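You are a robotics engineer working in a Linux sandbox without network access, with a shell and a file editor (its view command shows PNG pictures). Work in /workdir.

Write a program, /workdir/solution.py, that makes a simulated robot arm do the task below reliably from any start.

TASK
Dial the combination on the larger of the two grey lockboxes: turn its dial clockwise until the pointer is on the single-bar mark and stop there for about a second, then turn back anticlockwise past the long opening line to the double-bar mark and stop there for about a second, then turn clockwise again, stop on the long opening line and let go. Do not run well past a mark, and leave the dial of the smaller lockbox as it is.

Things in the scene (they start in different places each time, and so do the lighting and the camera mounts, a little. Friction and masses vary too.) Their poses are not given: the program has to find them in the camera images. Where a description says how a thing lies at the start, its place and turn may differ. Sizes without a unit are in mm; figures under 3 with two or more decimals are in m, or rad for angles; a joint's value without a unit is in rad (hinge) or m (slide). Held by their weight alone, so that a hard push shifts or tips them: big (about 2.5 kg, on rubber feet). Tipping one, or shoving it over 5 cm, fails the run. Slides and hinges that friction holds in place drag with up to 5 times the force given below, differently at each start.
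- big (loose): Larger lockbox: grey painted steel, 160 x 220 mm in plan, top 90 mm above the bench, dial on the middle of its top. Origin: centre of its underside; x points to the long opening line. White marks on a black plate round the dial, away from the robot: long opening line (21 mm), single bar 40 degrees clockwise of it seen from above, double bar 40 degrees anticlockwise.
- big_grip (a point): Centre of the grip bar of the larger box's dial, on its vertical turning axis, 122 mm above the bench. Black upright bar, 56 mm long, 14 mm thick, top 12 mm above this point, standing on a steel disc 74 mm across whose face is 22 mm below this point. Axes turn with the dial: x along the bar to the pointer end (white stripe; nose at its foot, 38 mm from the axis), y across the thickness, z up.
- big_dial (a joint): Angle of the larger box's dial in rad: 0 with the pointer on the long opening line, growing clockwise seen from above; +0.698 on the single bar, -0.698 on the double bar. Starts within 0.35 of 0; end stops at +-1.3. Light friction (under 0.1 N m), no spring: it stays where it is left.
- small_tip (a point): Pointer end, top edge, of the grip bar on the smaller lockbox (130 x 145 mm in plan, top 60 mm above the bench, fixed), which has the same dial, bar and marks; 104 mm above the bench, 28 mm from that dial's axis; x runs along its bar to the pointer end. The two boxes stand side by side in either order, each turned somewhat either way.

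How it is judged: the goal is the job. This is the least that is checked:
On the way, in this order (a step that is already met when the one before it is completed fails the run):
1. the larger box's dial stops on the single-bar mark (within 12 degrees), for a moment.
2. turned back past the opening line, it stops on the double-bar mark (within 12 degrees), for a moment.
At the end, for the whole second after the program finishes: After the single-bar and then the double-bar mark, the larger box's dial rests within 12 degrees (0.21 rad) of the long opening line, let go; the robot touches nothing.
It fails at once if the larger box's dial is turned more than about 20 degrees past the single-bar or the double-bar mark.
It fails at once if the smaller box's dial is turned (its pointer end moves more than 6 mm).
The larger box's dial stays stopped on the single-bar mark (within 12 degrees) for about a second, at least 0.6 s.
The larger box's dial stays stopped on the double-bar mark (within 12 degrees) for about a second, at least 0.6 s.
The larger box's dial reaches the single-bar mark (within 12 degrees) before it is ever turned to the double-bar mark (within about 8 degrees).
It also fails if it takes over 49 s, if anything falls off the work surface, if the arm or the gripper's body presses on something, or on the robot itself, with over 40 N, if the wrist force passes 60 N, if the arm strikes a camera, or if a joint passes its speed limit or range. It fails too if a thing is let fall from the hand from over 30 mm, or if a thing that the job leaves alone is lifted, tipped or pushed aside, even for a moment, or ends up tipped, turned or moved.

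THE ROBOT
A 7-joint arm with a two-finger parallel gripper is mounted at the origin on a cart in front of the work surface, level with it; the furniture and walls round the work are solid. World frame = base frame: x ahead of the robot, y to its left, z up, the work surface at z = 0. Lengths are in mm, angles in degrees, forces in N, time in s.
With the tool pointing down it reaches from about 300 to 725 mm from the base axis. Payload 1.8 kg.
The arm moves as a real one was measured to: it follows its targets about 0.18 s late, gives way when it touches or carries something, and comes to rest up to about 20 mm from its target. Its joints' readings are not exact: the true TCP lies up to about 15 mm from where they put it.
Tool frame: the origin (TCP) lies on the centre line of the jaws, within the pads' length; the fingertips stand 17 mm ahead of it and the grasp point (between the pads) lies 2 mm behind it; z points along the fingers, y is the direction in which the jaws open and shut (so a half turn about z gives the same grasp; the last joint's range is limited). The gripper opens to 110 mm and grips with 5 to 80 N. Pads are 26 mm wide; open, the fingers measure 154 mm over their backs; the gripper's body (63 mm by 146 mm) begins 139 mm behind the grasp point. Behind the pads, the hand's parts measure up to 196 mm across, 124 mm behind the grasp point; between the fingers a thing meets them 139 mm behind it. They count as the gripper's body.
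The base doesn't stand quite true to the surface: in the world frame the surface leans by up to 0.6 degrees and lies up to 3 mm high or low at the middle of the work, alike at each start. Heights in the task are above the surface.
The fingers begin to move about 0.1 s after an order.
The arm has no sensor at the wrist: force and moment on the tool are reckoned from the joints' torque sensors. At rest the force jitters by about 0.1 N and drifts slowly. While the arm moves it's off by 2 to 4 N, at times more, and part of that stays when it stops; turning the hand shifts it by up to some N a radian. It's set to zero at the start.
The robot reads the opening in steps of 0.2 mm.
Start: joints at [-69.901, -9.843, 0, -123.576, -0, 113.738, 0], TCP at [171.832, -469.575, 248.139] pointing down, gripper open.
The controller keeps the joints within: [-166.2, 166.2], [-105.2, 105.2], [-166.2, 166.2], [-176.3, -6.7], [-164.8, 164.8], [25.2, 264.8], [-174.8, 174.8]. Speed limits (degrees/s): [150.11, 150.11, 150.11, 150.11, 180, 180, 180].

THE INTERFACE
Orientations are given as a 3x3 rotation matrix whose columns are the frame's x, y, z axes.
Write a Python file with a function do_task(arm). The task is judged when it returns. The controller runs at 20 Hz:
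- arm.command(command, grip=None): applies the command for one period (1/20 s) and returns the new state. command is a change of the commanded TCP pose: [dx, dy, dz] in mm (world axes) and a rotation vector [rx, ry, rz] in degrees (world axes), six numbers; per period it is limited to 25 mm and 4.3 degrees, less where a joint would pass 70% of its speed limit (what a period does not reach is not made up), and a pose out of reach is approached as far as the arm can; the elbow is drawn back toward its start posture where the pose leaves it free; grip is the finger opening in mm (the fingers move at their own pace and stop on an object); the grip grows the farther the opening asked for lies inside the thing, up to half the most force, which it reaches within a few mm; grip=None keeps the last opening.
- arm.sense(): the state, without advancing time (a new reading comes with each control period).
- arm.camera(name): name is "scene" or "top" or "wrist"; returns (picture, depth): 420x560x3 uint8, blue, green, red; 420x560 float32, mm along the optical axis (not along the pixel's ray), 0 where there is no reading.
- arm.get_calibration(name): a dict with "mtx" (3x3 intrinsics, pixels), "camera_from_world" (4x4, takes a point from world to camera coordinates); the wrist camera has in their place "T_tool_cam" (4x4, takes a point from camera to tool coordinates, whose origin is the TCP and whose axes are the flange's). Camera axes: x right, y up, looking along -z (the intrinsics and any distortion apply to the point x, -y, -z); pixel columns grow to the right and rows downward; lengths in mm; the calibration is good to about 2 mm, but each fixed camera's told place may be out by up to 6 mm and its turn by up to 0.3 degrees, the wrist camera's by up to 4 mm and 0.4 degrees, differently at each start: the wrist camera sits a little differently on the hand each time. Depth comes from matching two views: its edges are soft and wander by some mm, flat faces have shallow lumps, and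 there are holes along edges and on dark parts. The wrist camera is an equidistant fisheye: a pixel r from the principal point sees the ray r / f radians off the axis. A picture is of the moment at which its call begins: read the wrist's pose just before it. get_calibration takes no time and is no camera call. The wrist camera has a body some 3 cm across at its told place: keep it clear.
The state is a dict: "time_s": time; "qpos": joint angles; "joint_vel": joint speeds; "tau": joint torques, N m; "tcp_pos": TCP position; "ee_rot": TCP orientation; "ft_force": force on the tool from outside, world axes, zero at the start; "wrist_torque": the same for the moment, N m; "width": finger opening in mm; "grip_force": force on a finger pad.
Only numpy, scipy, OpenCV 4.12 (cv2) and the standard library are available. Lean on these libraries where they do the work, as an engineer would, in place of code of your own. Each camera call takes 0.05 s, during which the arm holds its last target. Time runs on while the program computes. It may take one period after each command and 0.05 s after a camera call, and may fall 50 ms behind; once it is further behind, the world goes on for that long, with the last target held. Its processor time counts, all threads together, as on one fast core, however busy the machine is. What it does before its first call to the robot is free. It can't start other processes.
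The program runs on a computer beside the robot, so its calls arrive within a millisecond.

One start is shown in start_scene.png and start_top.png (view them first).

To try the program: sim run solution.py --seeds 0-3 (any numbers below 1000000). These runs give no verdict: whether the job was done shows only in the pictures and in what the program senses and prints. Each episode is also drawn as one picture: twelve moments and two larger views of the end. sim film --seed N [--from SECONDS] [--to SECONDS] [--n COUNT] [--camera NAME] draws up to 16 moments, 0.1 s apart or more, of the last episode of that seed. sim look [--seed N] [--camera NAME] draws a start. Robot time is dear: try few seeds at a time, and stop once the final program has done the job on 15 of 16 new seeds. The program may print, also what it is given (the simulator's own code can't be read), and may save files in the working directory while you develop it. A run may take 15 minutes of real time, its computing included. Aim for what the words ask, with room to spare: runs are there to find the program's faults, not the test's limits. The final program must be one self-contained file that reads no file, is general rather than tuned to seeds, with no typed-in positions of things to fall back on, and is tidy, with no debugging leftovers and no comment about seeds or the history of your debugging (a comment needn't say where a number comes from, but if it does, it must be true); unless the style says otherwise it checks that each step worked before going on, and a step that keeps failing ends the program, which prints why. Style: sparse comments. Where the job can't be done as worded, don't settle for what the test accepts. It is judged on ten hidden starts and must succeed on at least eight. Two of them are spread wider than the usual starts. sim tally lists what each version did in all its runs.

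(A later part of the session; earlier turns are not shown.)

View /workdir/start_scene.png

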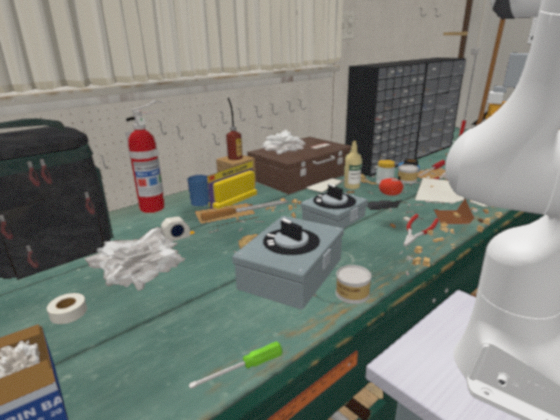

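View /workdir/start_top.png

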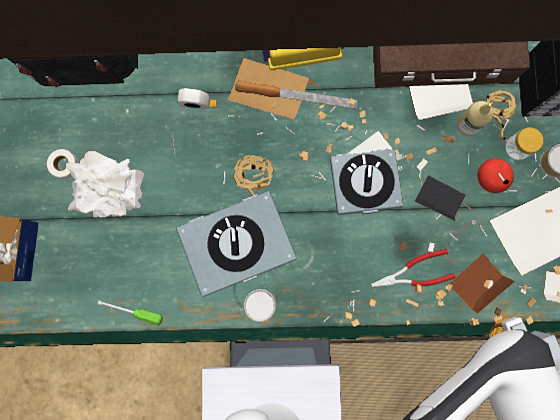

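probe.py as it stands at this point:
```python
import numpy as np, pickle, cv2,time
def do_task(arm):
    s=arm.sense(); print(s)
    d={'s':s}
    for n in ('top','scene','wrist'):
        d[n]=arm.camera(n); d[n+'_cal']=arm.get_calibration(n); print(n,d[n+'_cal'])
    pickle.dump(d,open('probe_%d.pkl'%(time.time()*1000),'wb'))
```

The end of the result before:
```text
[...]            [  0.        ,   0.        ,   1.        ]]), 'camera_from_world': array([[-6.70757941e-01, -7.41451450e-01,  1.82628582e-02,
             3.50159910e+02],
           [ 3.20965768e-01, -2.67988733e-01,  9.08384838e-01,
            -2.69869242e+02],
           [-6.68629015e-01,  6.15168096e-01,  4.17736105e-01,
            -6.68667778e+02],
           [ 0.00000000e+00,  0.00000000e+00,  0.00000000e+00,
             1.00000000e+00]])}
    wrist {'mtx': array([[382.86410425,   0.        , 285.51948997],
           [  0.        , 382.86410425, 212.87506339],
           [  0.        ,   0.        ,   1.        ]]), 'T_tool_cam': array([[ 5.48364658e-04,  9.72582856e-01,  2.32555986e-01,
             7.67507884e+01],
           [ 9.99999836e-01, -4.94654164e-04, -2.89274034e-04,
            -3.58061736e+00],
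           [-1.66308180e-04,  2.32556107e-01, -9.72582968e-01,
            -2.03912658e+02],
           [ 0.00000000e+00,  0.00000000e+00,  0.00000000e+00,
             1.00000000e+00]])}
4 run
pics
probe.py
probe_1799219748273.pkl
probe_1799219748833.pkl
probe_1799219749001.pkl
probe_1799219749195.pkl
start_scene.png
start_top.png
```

```bash
cd /workdir; mkdir -p dev; mv probe_*.pkl dev; cat > dev/v.py <<'E'
import pickle,glob,cv2,numpy as np
rows=[]
for f in sorted(glob.glob('dev/probe_*.pkl')):
    d=pickle.load(open(f,'rb')); im,dp=d['top']; c=d['top_cal']; K=c['mtx']; T=np.linalg.inv(c['camera_from_world'])
    v,u=np.mgrid[:420,:560]
    P=np.stack([(u-K[0,2])/K[0,0]*dp,-(v-K[1,2])/K[1,1]*dp,-dp],-1)@T[:3,:3].T+T[:3,3]
    h=cv2.applyColorMap(np.clip((P[...,2]+10)*255/160,0,255).astype('u1'),cv2.COLORMAP_TURBO);h[dp==0]=0
    rows.append(np.hstack([im,h,d['wrist'][0]]))
cv2.imwrite('dev/a.png',np.vstack(rows))
E
python3 dev/v.py; ls pics
```

View /workdir/dev/a.png

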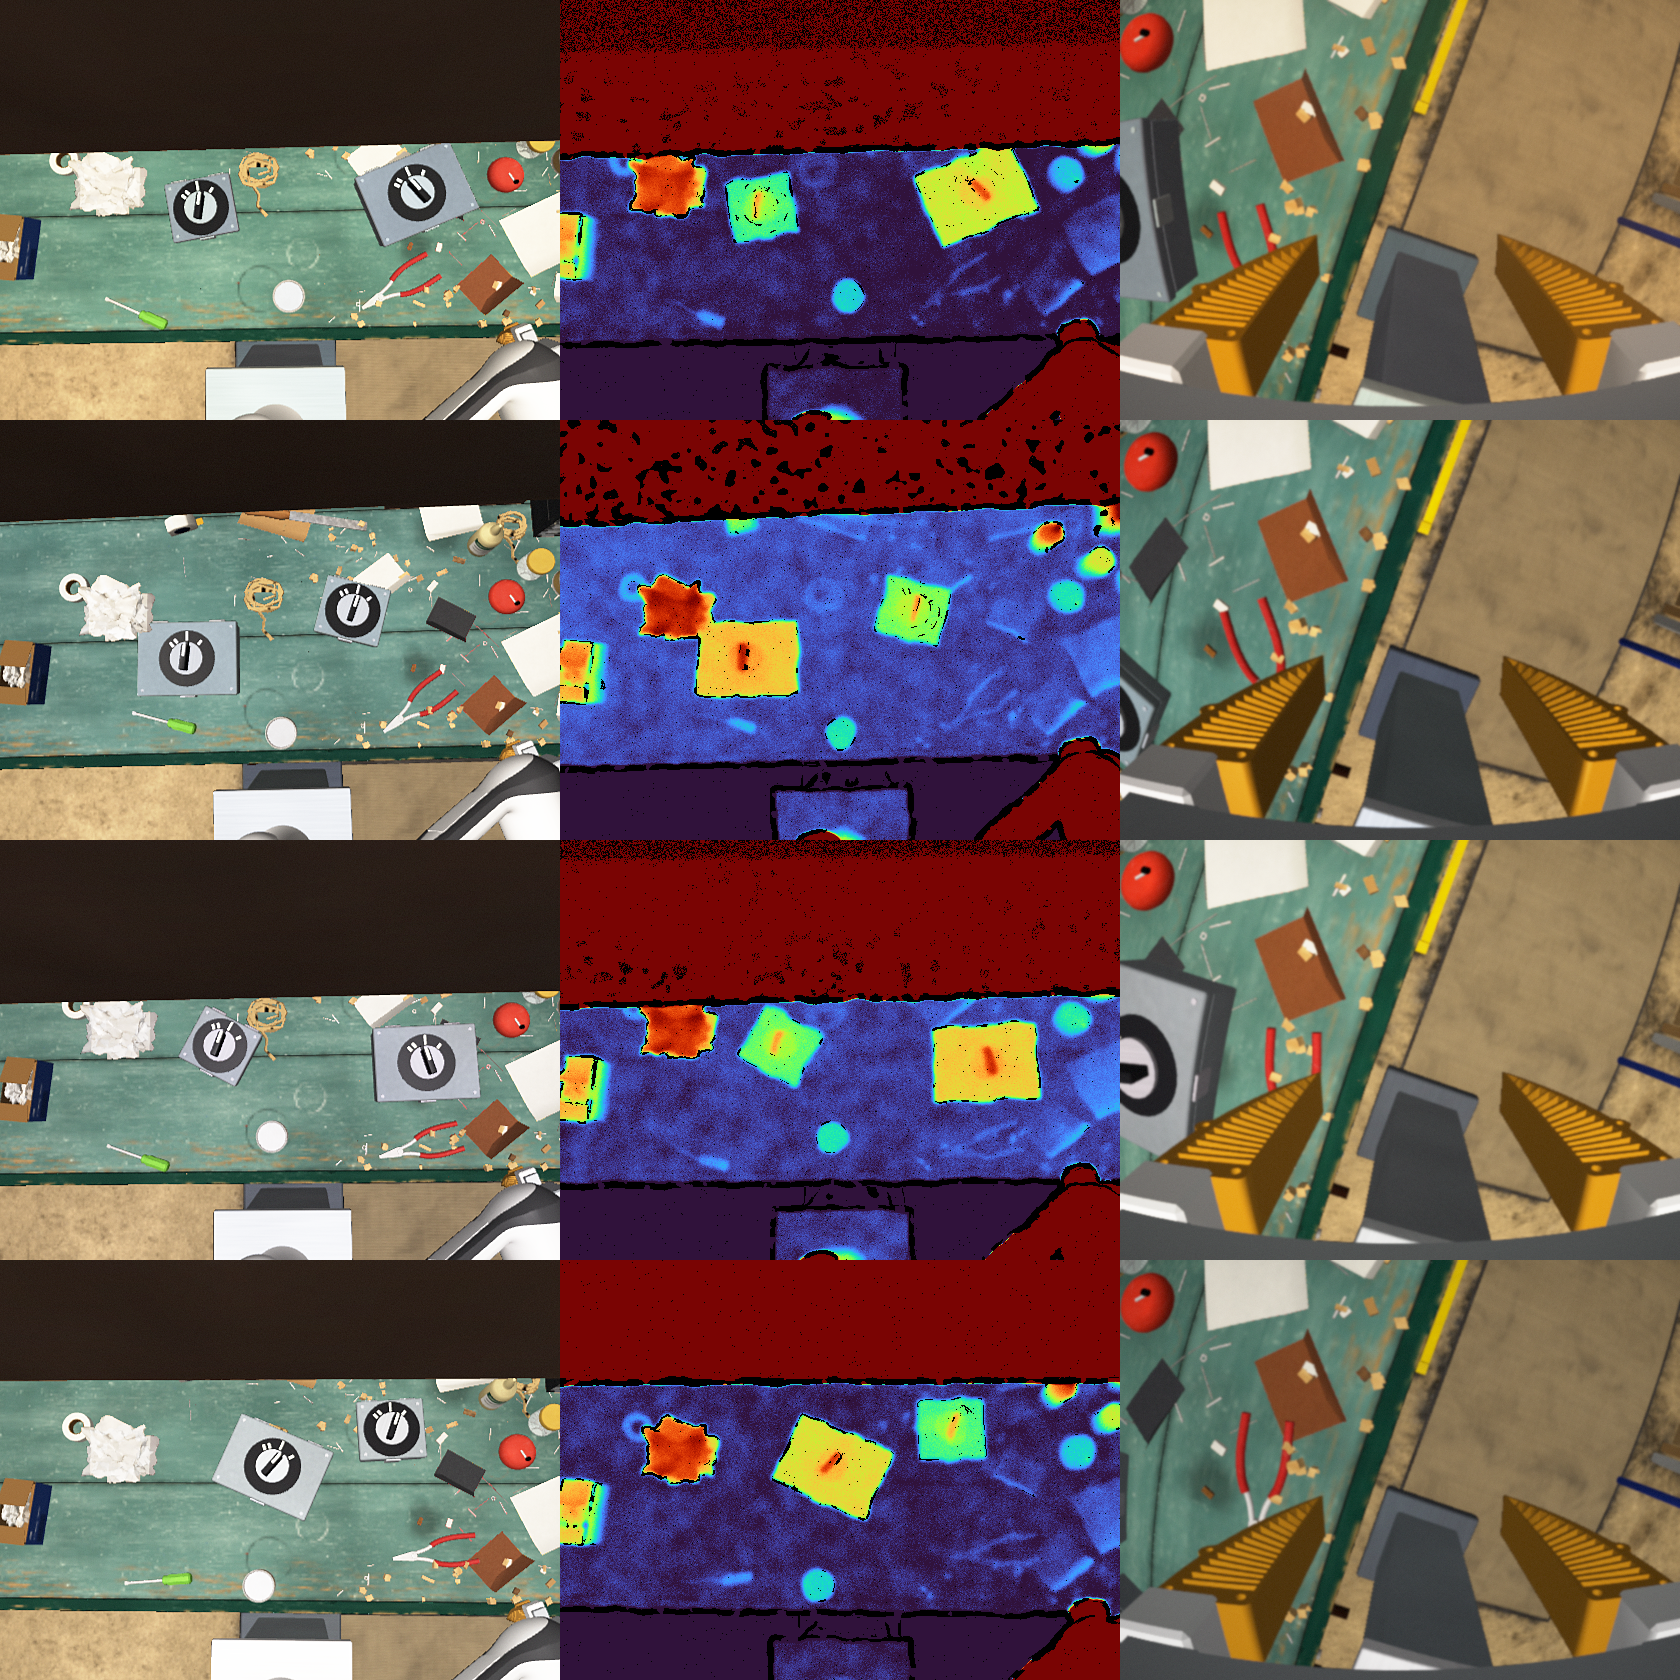

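```bash
cd /workdir; cat > dev/v.py <<'E'
import pickle,glob,cv2,numpy as np
rows=[]
for f in sorted(glob.glob('dev/probe_*.pkl')):
    d=pickle.load(open(f,'rb')); r=[]
    for n in ('top','scene'):
        im,dp=d[n]; c=d[n+'_cal']; K=c['mtx']; T=np.linalg.inv(c['camera_from_world'])
        v,u=np.mgrid[:420,:560]
        P=np.stack([(u-K[0,2])/K[0,0]*dp,-(v-K[1,2])/K[1,1]*dp,-dp],-1)@T[:3,:3].T+T[:3,3]
        print(n,T[:3,3].round(), P[60,280].round(),P[5,280].round())
        Q=P[dp>0];C=im[dp>0]; k=(Q[:,2]<400)&(Q[:,0]>200)&(Q[:,0]<1000)&(abs(Q[:,1])<700);Q=Q[k];C=C[k];o=np.argsort(Q[:,2]);Q=Q[o];C=C[o]
        H=np.full((267,467),-100.);I=np.zeros((267,467,3),'u1')
        i=((1000-Q[:,0])/3).astype(int);j=((700-Q[:,1])/3).astype(int);H[i,j]=Q[:,2];I[i,j]=C
        h=cv2.applyColorMap(np.clip((H+10)*255/160,0,255).astype('u1'),cv2.COLORMAP_TURBO);h[H==-100]=0
        r+=[h,I]
    rows.append(np.hstack(r))
cv2.imwrite('dev/a.png',np.vstack(rows))
E
python3 dev/v.py
```

View /workdir/dev/a.png

```text
top [ 366.  -71. 1393.] [ 385.  -69. 1340.] [ 388.  -70. 1345.]
scene [-114.  606.  508.] [1044. -457.  397.] [1046. -461.  578.]
top [ 352.  -79. 1422.] [ 390.  -75. 1324.] [ 390.  -76. 1344.]
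scene [-135.  587.  514.] [1041. -521.  390.] [1034. -514.  577.]
top [ 367.  -79. 1417.] [ 389.  -76. 1359.] [ 367.  -79. 1417.]
scene [-126.  599.  518.] [1039. -462.  411.] [1046. -464.  593.]
top [ 366.  -61. 1397.] [ 392.  -57. 1331.] [ 391.  -58. 1346.]
scene [-130.  587.  505.] [1042. -576.  393.] [1039. -581.  583.]
```

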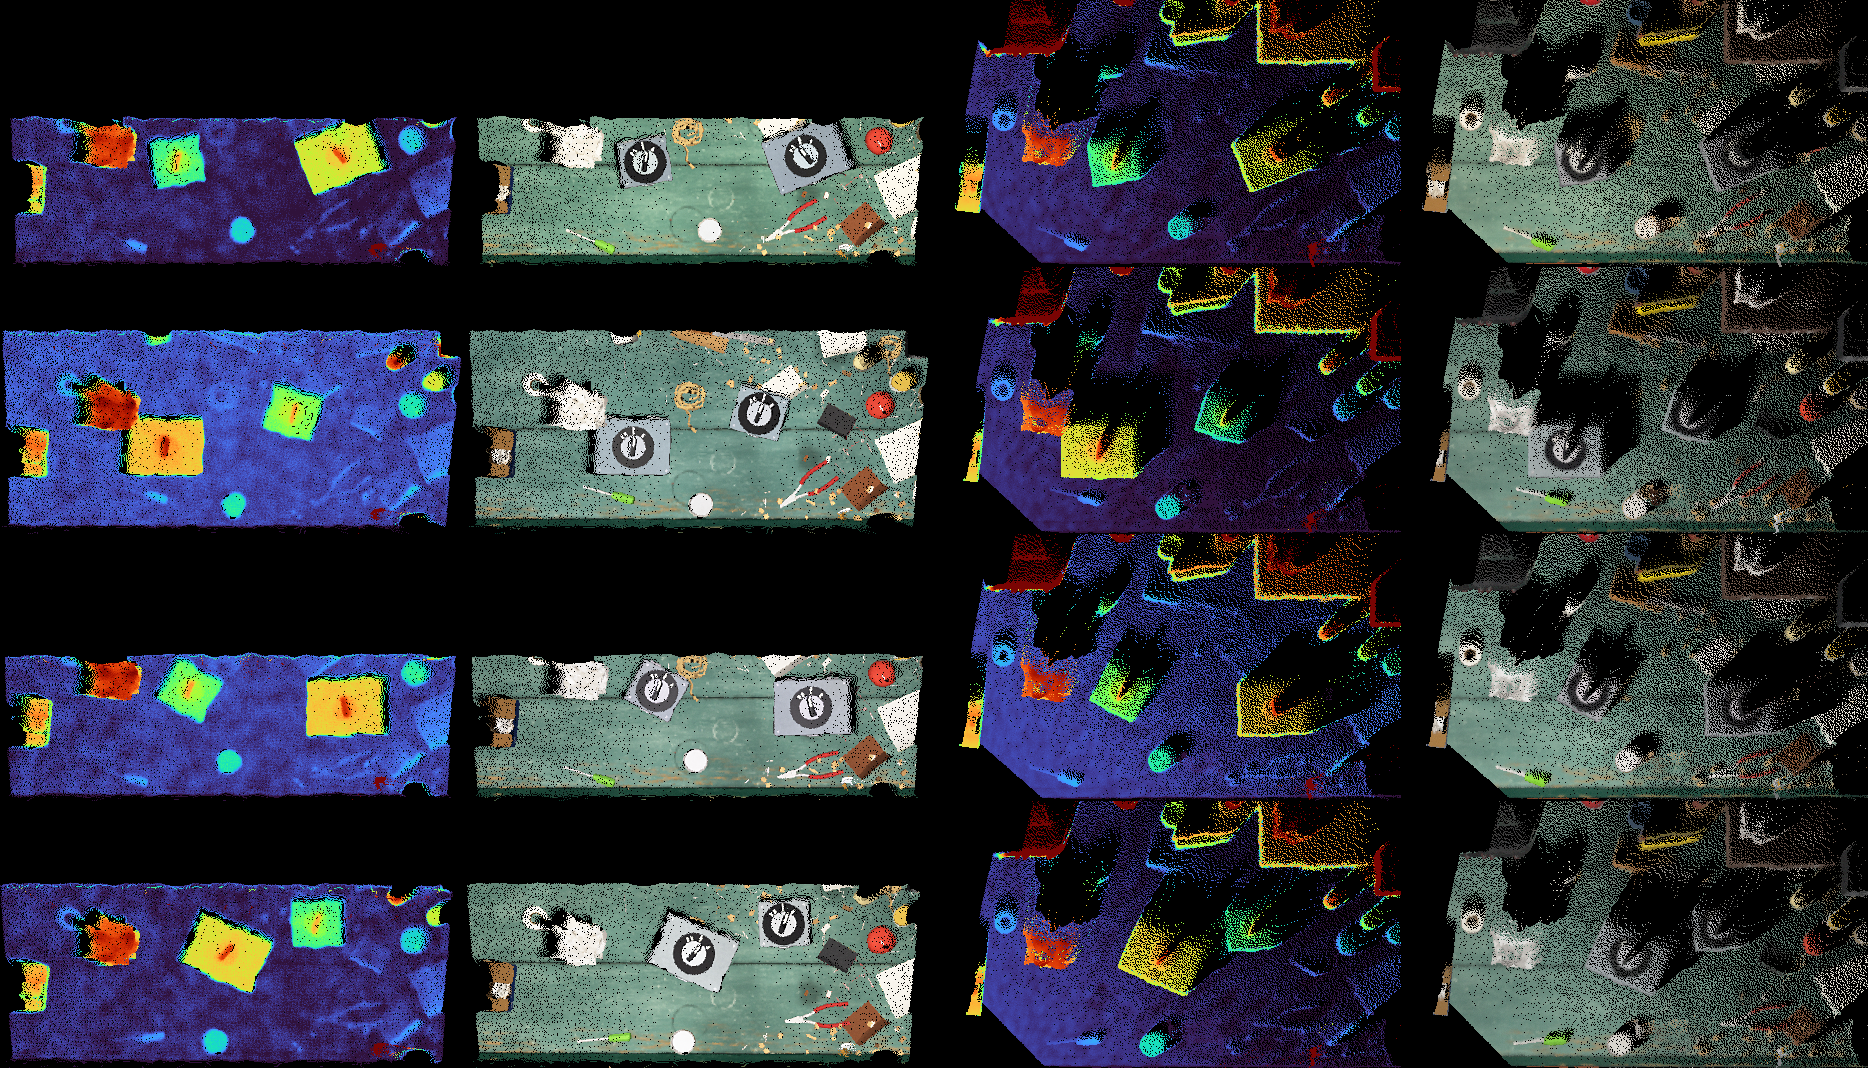

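```bash
cd /workdir; cat > dev/base.py <<'E'
import cv2
import numpy as np
from scipy.optimize import least_squares
from scipy.spatial.transform import Rotation

PERIOD = 0.05
LID_SIZE = (160.0, 220.0)
LID_HEIGHT = 90.0
CELL = 5.0
MAP_ORIGIN = np.array([200.0, -650.0])
MAP_SHAPE = (130, 260)


class Failure(Exception):
    pass


def wrap(degrees):
    return (degrees + 180.0) % 360.0 - 180.0


def height_map(arm, name):
    """Height above the bench on a grid (rows along x, columns along y); NaN where unseen."""
    _, depth = arm.camera(name)
    cal = arm.get_calibration(name)
    mtx, pose = cal["mtx"], np.linalg.inv(cal["camera_from_world"])
    v, u = np.nonzero(depth > 0)
    rays = np.c_[(u - mtx[0, 2]) / mtx[0, 0], (mtx[1, 2] - v) / mtx[1, 1], -np.ones(len(u))]
    points = (rays * depth[v, u, None]) @ pose[:3, :3].T + pose[:3, 3]
    cells = np.floor((points[:, :2] - MAP_ORIGIN) / CELL).astype(int)
    keep = np.all((cells >= 0) & (cells < MAP_SHAPE), axis=1) & (np.abs(points[:, 2] - 100) < 150)
    heights = np.full(MAP_SHAPE, -np.inf)
    np.maximum.at(heights, tuple(cells[keep].T), points[keep, 2])
    heights[np.isinf(heights)] = np.nan
    i, j = np.nonzero(np.abs(heights) < 35)
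    if len(i) < 500:
        return np.full(MAP_SHAPE, np.nan)
    i, j = i[::7], j[::7]
    plane = least_squares(lambda p: p[0] * i + p[1] * j + p[2] - heights[i, j], np.zeros(3),
                          loss="soft_l1", f_scale=2.0).x
    i, j = np.indices(MAP_SHAPE)
    return heights - (plane[0] * i + plane[1] * j + plane[2])


def find_box(arm):
    """Rough centre and heading of the larger box, from the two fixed cameras."""
    top, scene = height_map(arm, "top"), height_map(arm, "scene")
    heights = np.where(np.isnan(top), scene, top)
    on_lid = (np.abs(heights - LID_HEIGHT - 2) < 13).astype(np.float32)
    too_low = (heights < LID_HEIGHT - 18).astype(np.float32)
    x, y = (np.indices((65, 65)) - 32) * CELL
    best = (-np.inf, None, None)
    for yaw in range(-90, 90, 5):
        c, s = np.cos(np.radians(yaw)), np.sin(np.radians(yaw))
        outside = np.maximum(np.abs(c * x + s * y) - LID_SIZE[0] / 2, np.abs(c * y - s * x) - LID_SIZE[1] / 2)
        lid = (outside < 0).astype(np.float32)
        rim = ((outside > 0) & (outside < 20)).astype(np.float32)
        score = (cv2.filter2D(on_lid - too_low, -1, lid, borderType=cv2.BORDER_CONSTANT)
                 - cv2.filter2D(on_lid, -1, rim, borderType=cv2.BORDER_CONSTANT)) / lid.sum()
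        cell = np.unravel_index(score.argmax(), MAP_SHAPE)
        if score[cell] > best[0]:
            best = (score[cell], MAP_ORIGIN + (np.array(cell) + 0.5) * CELL, yaw)
    return best


def pointing_down(yaw):
    return Rotation.from_euler("xz", [180.0, yaw], degrees=True)


def heading(rot):
    return np.degrees(np.arctan2(rot[1, 0], rot[0, 0]))


class Hand:
    """Keeps track of the commanded pose and moves it smoothly."""

    def __init__(self, arm):
        self.arm = arm
        self.state = arm.sense()
        self.pos = np.array(self.state["tcp_pos"])
        self.rot = Rotation.from_matrix(self.state["ee_rot"])
        self.log = []

    def step(self, pos, rot, grip=None):
        turn = (rot * self.rot.inv()).as_rotvec(degrees=True)
        self.state = self.arm.command(np.r_[pos - self.pos, turn], grip)
        self.pos, self.rot = np.array(pos), rot
        self.log.append((self.state, self.pos, self.rot.as_matrix()))

    def wait(self, seconds, grip=None):
        for _ in range(round(seconds / PERIOD)):
            self.step(self.pos, self.rot, grip)

    def move(self, pos, rot, speed=250.0, turn_speed=35.0, grip=None):
        """Moves along an arc round the base; speeds are means, in mm/s and degrees/s."""
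        def polar(p):
            return np.array([np.hypot(p[0], p[1]), np.arctan2(p[1], p[0]), p[2]])
        start, end, first = polar(self.pos), polar(pos), self.rot
        turn = (rot * first.inv()).as_rotvec(degrees=True)
        length = np.linalg.norm((end - start) * [1, max(start[0], end[0]), 1])
        steps = int(max(length / speed, np.linalg.norm(turn) / turn_speed, 0.3) / PERIOD)
        for k in range(1, steps + 1):
            share = (1 - np.cos(np.pi * k / steps)) / 2
            r, a, z = start + share * (end - start)
            self.step(np.array([r * np.cos(a), r * np.sin(a), z]),
                      Rotation.from_rotvec(share * turn, degrees=True) * first, grip)
E
cat dev/base.py - > probe.py <<'E'
import pickle,time
def do_task(arm):
    h=Hand(arm); sc,c,yaw=find_box(arm); print(sc,c,yaw,arm.sense()['time_s'])
    out=[]
    def snap():
        h.wait(0.7); s=arm.sense(); out.append((s,arm.camera('wrist')))
        print(round(s['time_s'],2),(s['tcp_pos']-h.pos).round(1),(Rotation.from_matrix(s['ee_rot'])*h.rot.inv()).as_rotvec(degrees=True).round(2),s['ft_force'].round(1),s['width'])
    h.move(np.r_[c,250],pointing_down(yaw),grip=60);snap()
    h.move(np.r_[c,190],pointing_down(yaw));snap()
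    h.move(np.r_[c,190],pointing_down(yaw-40));snap()
    h.move(np.r_[c,190],pointing_down(yaw+40));snap()
    h.move(np.r_[c,175],pointing_down(yaw));snap()
    h.wait(.5,14);snap()
    pickle.dump((out,arm.get_calibration('wrist'),h.log,c,yaw),open('dev/w_%d.pkl'%(time.time()*1000),'wb'))
E
sim run probe.py --seeds 0-1
cat > dev/v.py <<'E'
import pickle,glob,cv2,numpy as np
rows=[]
for f in sorted(glob.glob('dev/w_*.pkl')):
    out=pickle.load(open(f,'rb'))[0]
    ims=[o[1][0] for o in out]
    rows+=[np.hstack(ims[:3]),np.hstack(ims[3:])]
cv2.imwrite('dev/a.png',np.vstack(rows))
E
python3 dev/v.py
```

View /workdir/dev/a.png

```text
seed 0: ran (14.2 s, 0.4 s of it while the program computed)
  peaks (forces smoothed over 0.04 s; joint_speed as a share of its limit): {'wrist_N': 2.78, 'joint_speed': 0.31}
  printed:
    0.89537364 [542.5  17.5] -25 0.5
    3.9 [-3.3 -0.5 -2.8] [ 0.15 -0.52  0.73] [-7.4 -1.2 -0.5] 60.040000000000006
    4.9 [-3.6  2.3 -5.5] [0.85 1.1  0.91] [-7.1 -1.4  0.6] 60.040000000000006
    6.75 [-3.6  1.2 -5.7] [0.42 1.11 0.93] [-0.9  1.3 -0.5] 60.040000000000006
    9.75 [-3.3  0.7 -5.7] [ 0.13  1.06 -0.93] [-10.6  -5.9   0. ] 60.040000000000006
    11.6 [-3.3 -0.6  1.9] [0.14 0.81 0.99] [-7.4 -0.8 -0.3] 60.040000000000006
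    12.85 [-3.3 -0.6  1.9] [0.13 0.81 0.99] [-7.2 -0.7 -0.4] 14.06
seed 1: ran (14.04 s, 0.39 s of it while the program computed)
  peaks (forces smoothed over 0.04 s; joint_speed as a share of its limit): {'wrist_N': 2.73, 'joint_speed': 0.3}
  printed:
    0.8807665 [ 532.5 -317.5] 20 0.4917
    3.74 [ 1.   1.4 -4.1] [ 0.14 -1.11 -1.01] [ 1.6  9.8 -0.1] 60.040000000000006
    4.74 [-1.6  2.7 -6.4] [ 1.16  0.74 -0.94] [ 0.3  8.7 -0.4] 60.040000000000006
    6.59 [-3.2 -2.5 -6. ] [0.24 1.03 1.23] [ 1.3  5.9 -0. ] 60.040000000000006
    9.59 [-1.2  0.7 -5.7] [ 0.68  0.73 -0.9 ] [-2.5 10.   0.5] 60.040000000000006
    11.44 [-4.7 -1.   1. ] [0.45 0.92 1.2 ] [2.7 8.5 0.7] 60.040000000000006
    12.69 [-4.7 -1.   1. ] [0.46 0.93 1.18] [2.6 8.6 0.9] 14.06
seed 0 drawn, picture: /workdir/pics/film_6_0.png
seed 1 drawn, picture: /workdir/pics/film_6_1.png
2 run
```

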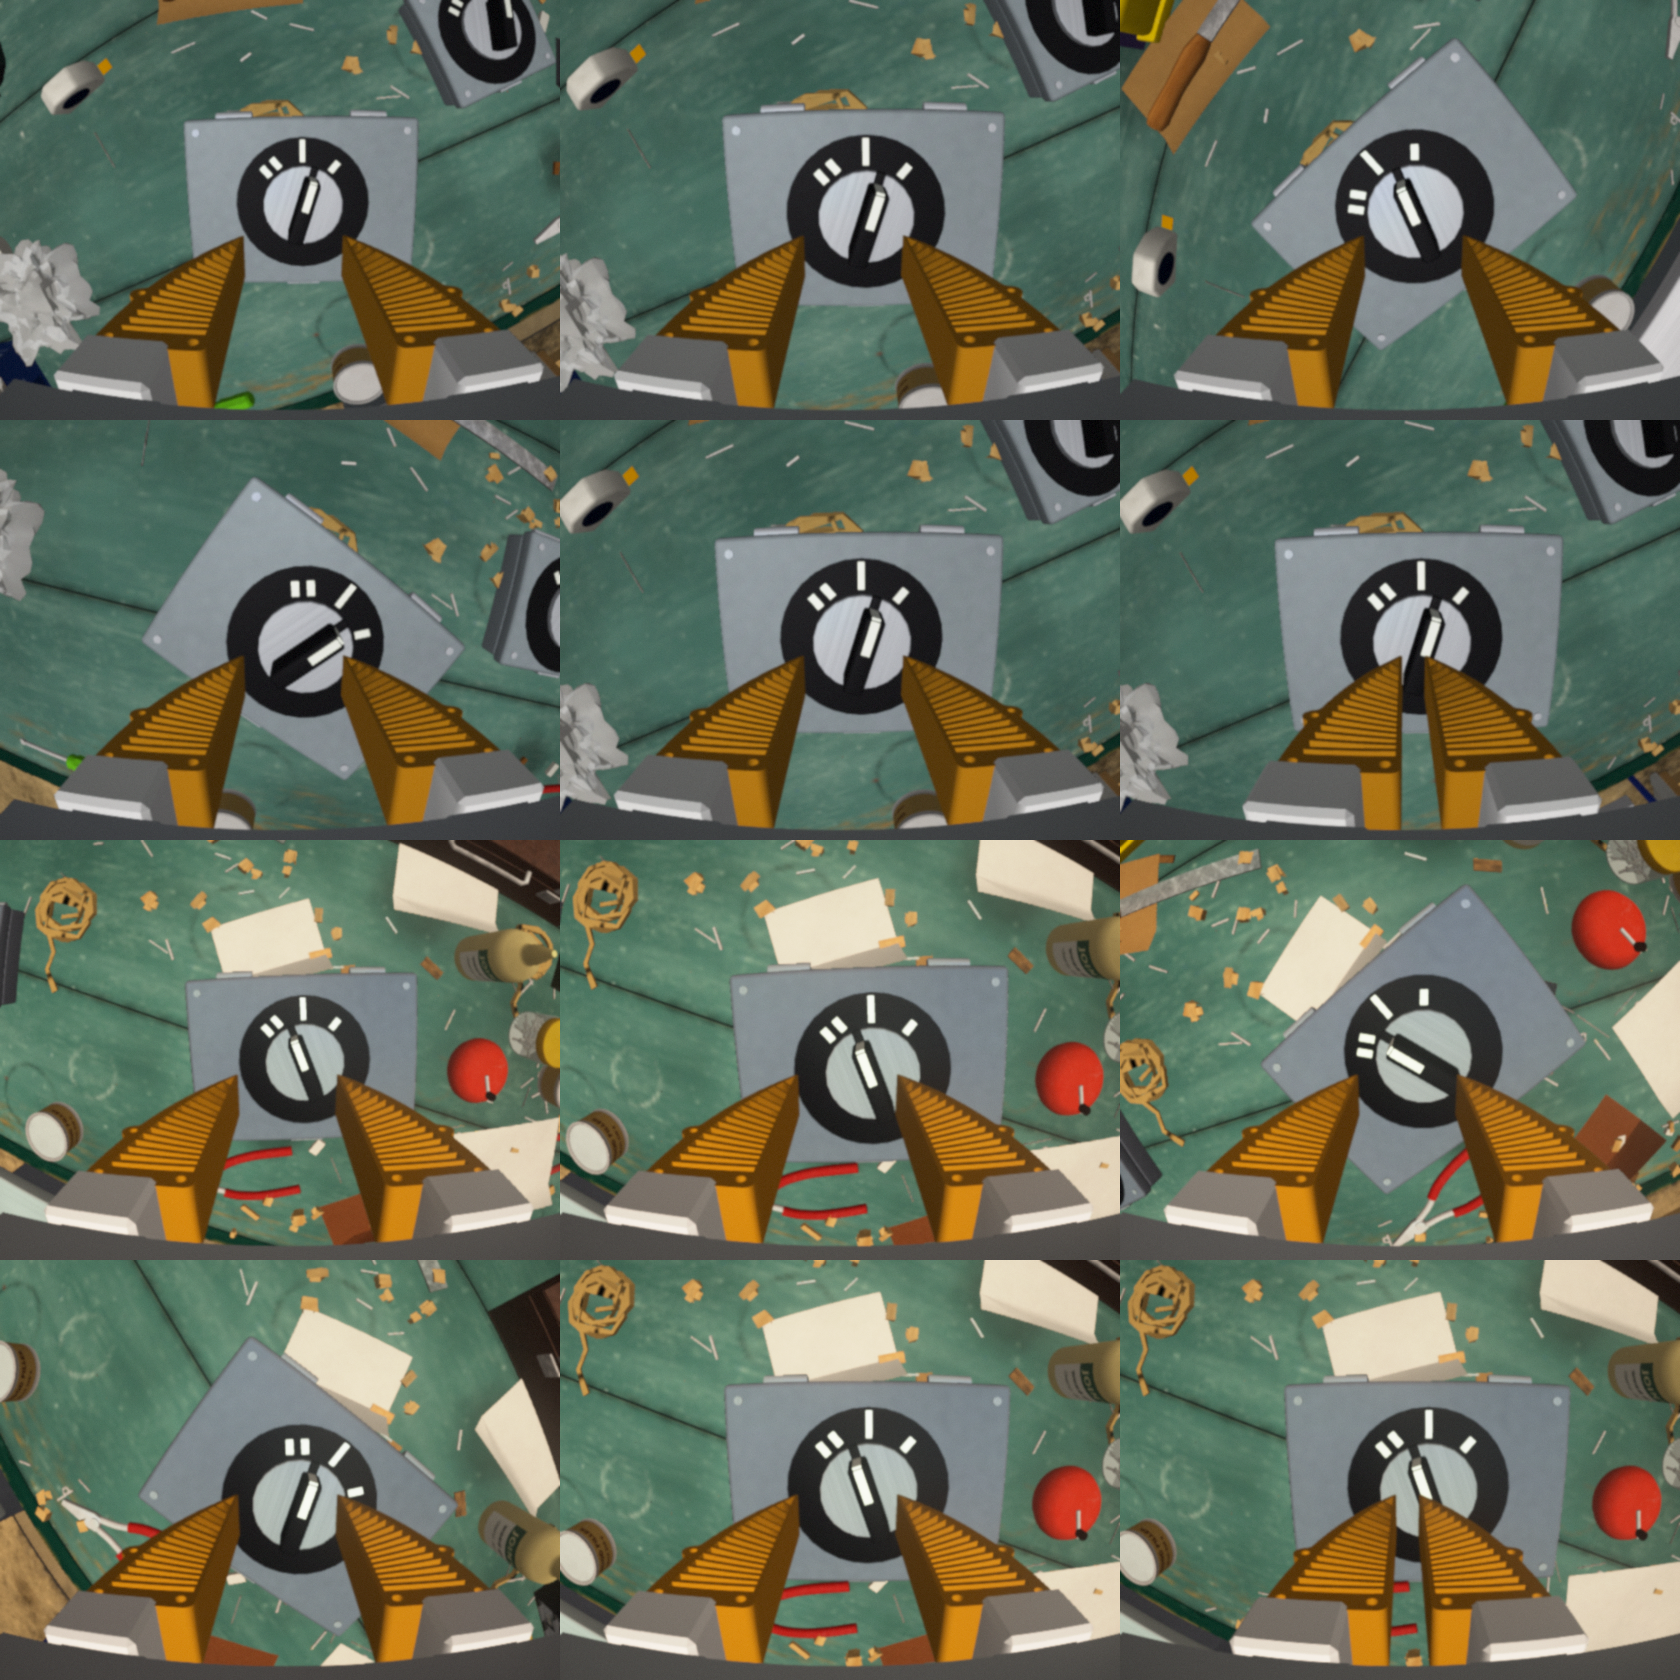

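```bash
cd /workdir; cat > dev/v.py <<'E'
import pickle,glob,cv2,numpy as np,sys
sys.path.insert(0,'dev')
from base import *
rows=[]
for f in sorted(glob.glob('dev/w_*.pkl')):
    out,cal,log,c,yaw=pickle.load(open(f,'rb'));K=cal['mtx'];r1=[];r2=[]
    for s,(im,dp) in out:
        T=np.eye(4);T[:3,:3]=s['ee_rot'];T[:3,3]=s['tcp_pos'];T=T@cal['T_tool_cam']
        v,u=np.mgrid[:420,:560];a=(u-K[0,2])/K[0,0];b=(v-K[1,2])/K[1,1];th=np.hypot(a,b);k=np.tan(th)/th
        P=np.stack([a*k*dp,-b*k*dp,-dp],-1)@T[:3,:3].T+T[:3,3]
        r=np.linalg.norm(P[...,:2]-c,axis=-1);m=(dp>0)&(r>68)&(r<100)&(abs(P[...,2]-90)<20)
        Q=P[m];p=least_squares(lambda p:(Q[:,:2]-c)@p[:2]+p[2]-Q[:,2],[0,0,90],loss='cauchy',f_scale=1).x
        z=p[2]
        g=(np.indices((400,400))-200)*-0.4;cy,sy=np.cos(np.radians(yaw)),np.sin(np.radians(yaw))
        W=np.stack([c[0]+cy*g[0]-sy*g[1],c[1]+sy*g[0]+cy*g[1],0*g[0]+z+1],-1)
        C=(W-T[:3,3])@T[:3,:3];rr=np.hypot(C[...,0],C[...,1]);t=np.arctan2(rr,-C[...,2])/rr
        mx=(K[0,2]+K[0,0]*t*C[...,0]).astype('f4');my=(K[1,2]-K[0,0]*t*C[...,1]).astype('f4')
        R=cv2.remap(im,mx,my,cv2.INTER_LINEAR)
        h=cv2.applyColorMap(np.clip((P[...,2]-z+10)*255/70,0,255).astype('u1'),cv2.COLORMAP_TURBO);h[dp==0]=0
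        r1.append(R);r2.append(cv2.remap(h,mx,my,cv2.INTER_NEAREST))
        print(s['tcp_pos'].round(1),np.degrees(p[:2]).round(2),z.round(1))
    rows+=[np.hstack([r1[i] for i in (0,1,3,5)]),np.hstack([r2[i] for i in (0,1,3,5)])]
cv2.imwrite('dev/a.png',np.vstack(rows))
cv2.imwrite('dev/b.png',np.vstack([cv2.resize(np.hstack([pickle.load(open(f,'rb'))[0][i][1][0][200:360,220:380] for i in (0,5)]),None,fx=4,fy=4,interpolation=cv2.INTER_CUBIC) for f in sorted(glob.glob('dev/w_*.pkl'))]))
E
python3 dev/v.py
```

View /workdir/dev/a.png

View /workdir/dev/b.png

```text
[539.2  17.  247.2] [ 0.34 -1.17] 95.4
[538.9  19.8 184.5] [ 0.39 -1.02] 95.2
[538.9  18.7 184.3] [ 0.63 -1.11] 95.3
[539.2  18.2 184.3] [ 0.19 -1.07] 95.3
[539.2  16.9 176.9] [ 0.4  -0.96] 95.2
[539.2  16.9 176.9] [ 0.39 -0.96] 95.2
[ 533.5 -316.1  245.9] [-0.68 -1.57] 93.5
[ 530.9 -314.8  183.6] [-0.63 -1.44] 93.6
[ 529.3 -320.   184. ] [-0.59 -1.35] 93.6
[ 531.3 -316.8  184.3] [-0.64 -1.58] 93.6
[ 527.8 -318.5  176. ] [-0.65 -1.4 ] 93.6
[ 527.8 -318.5  176. ] [-0.69 -1.42] 93.6
```

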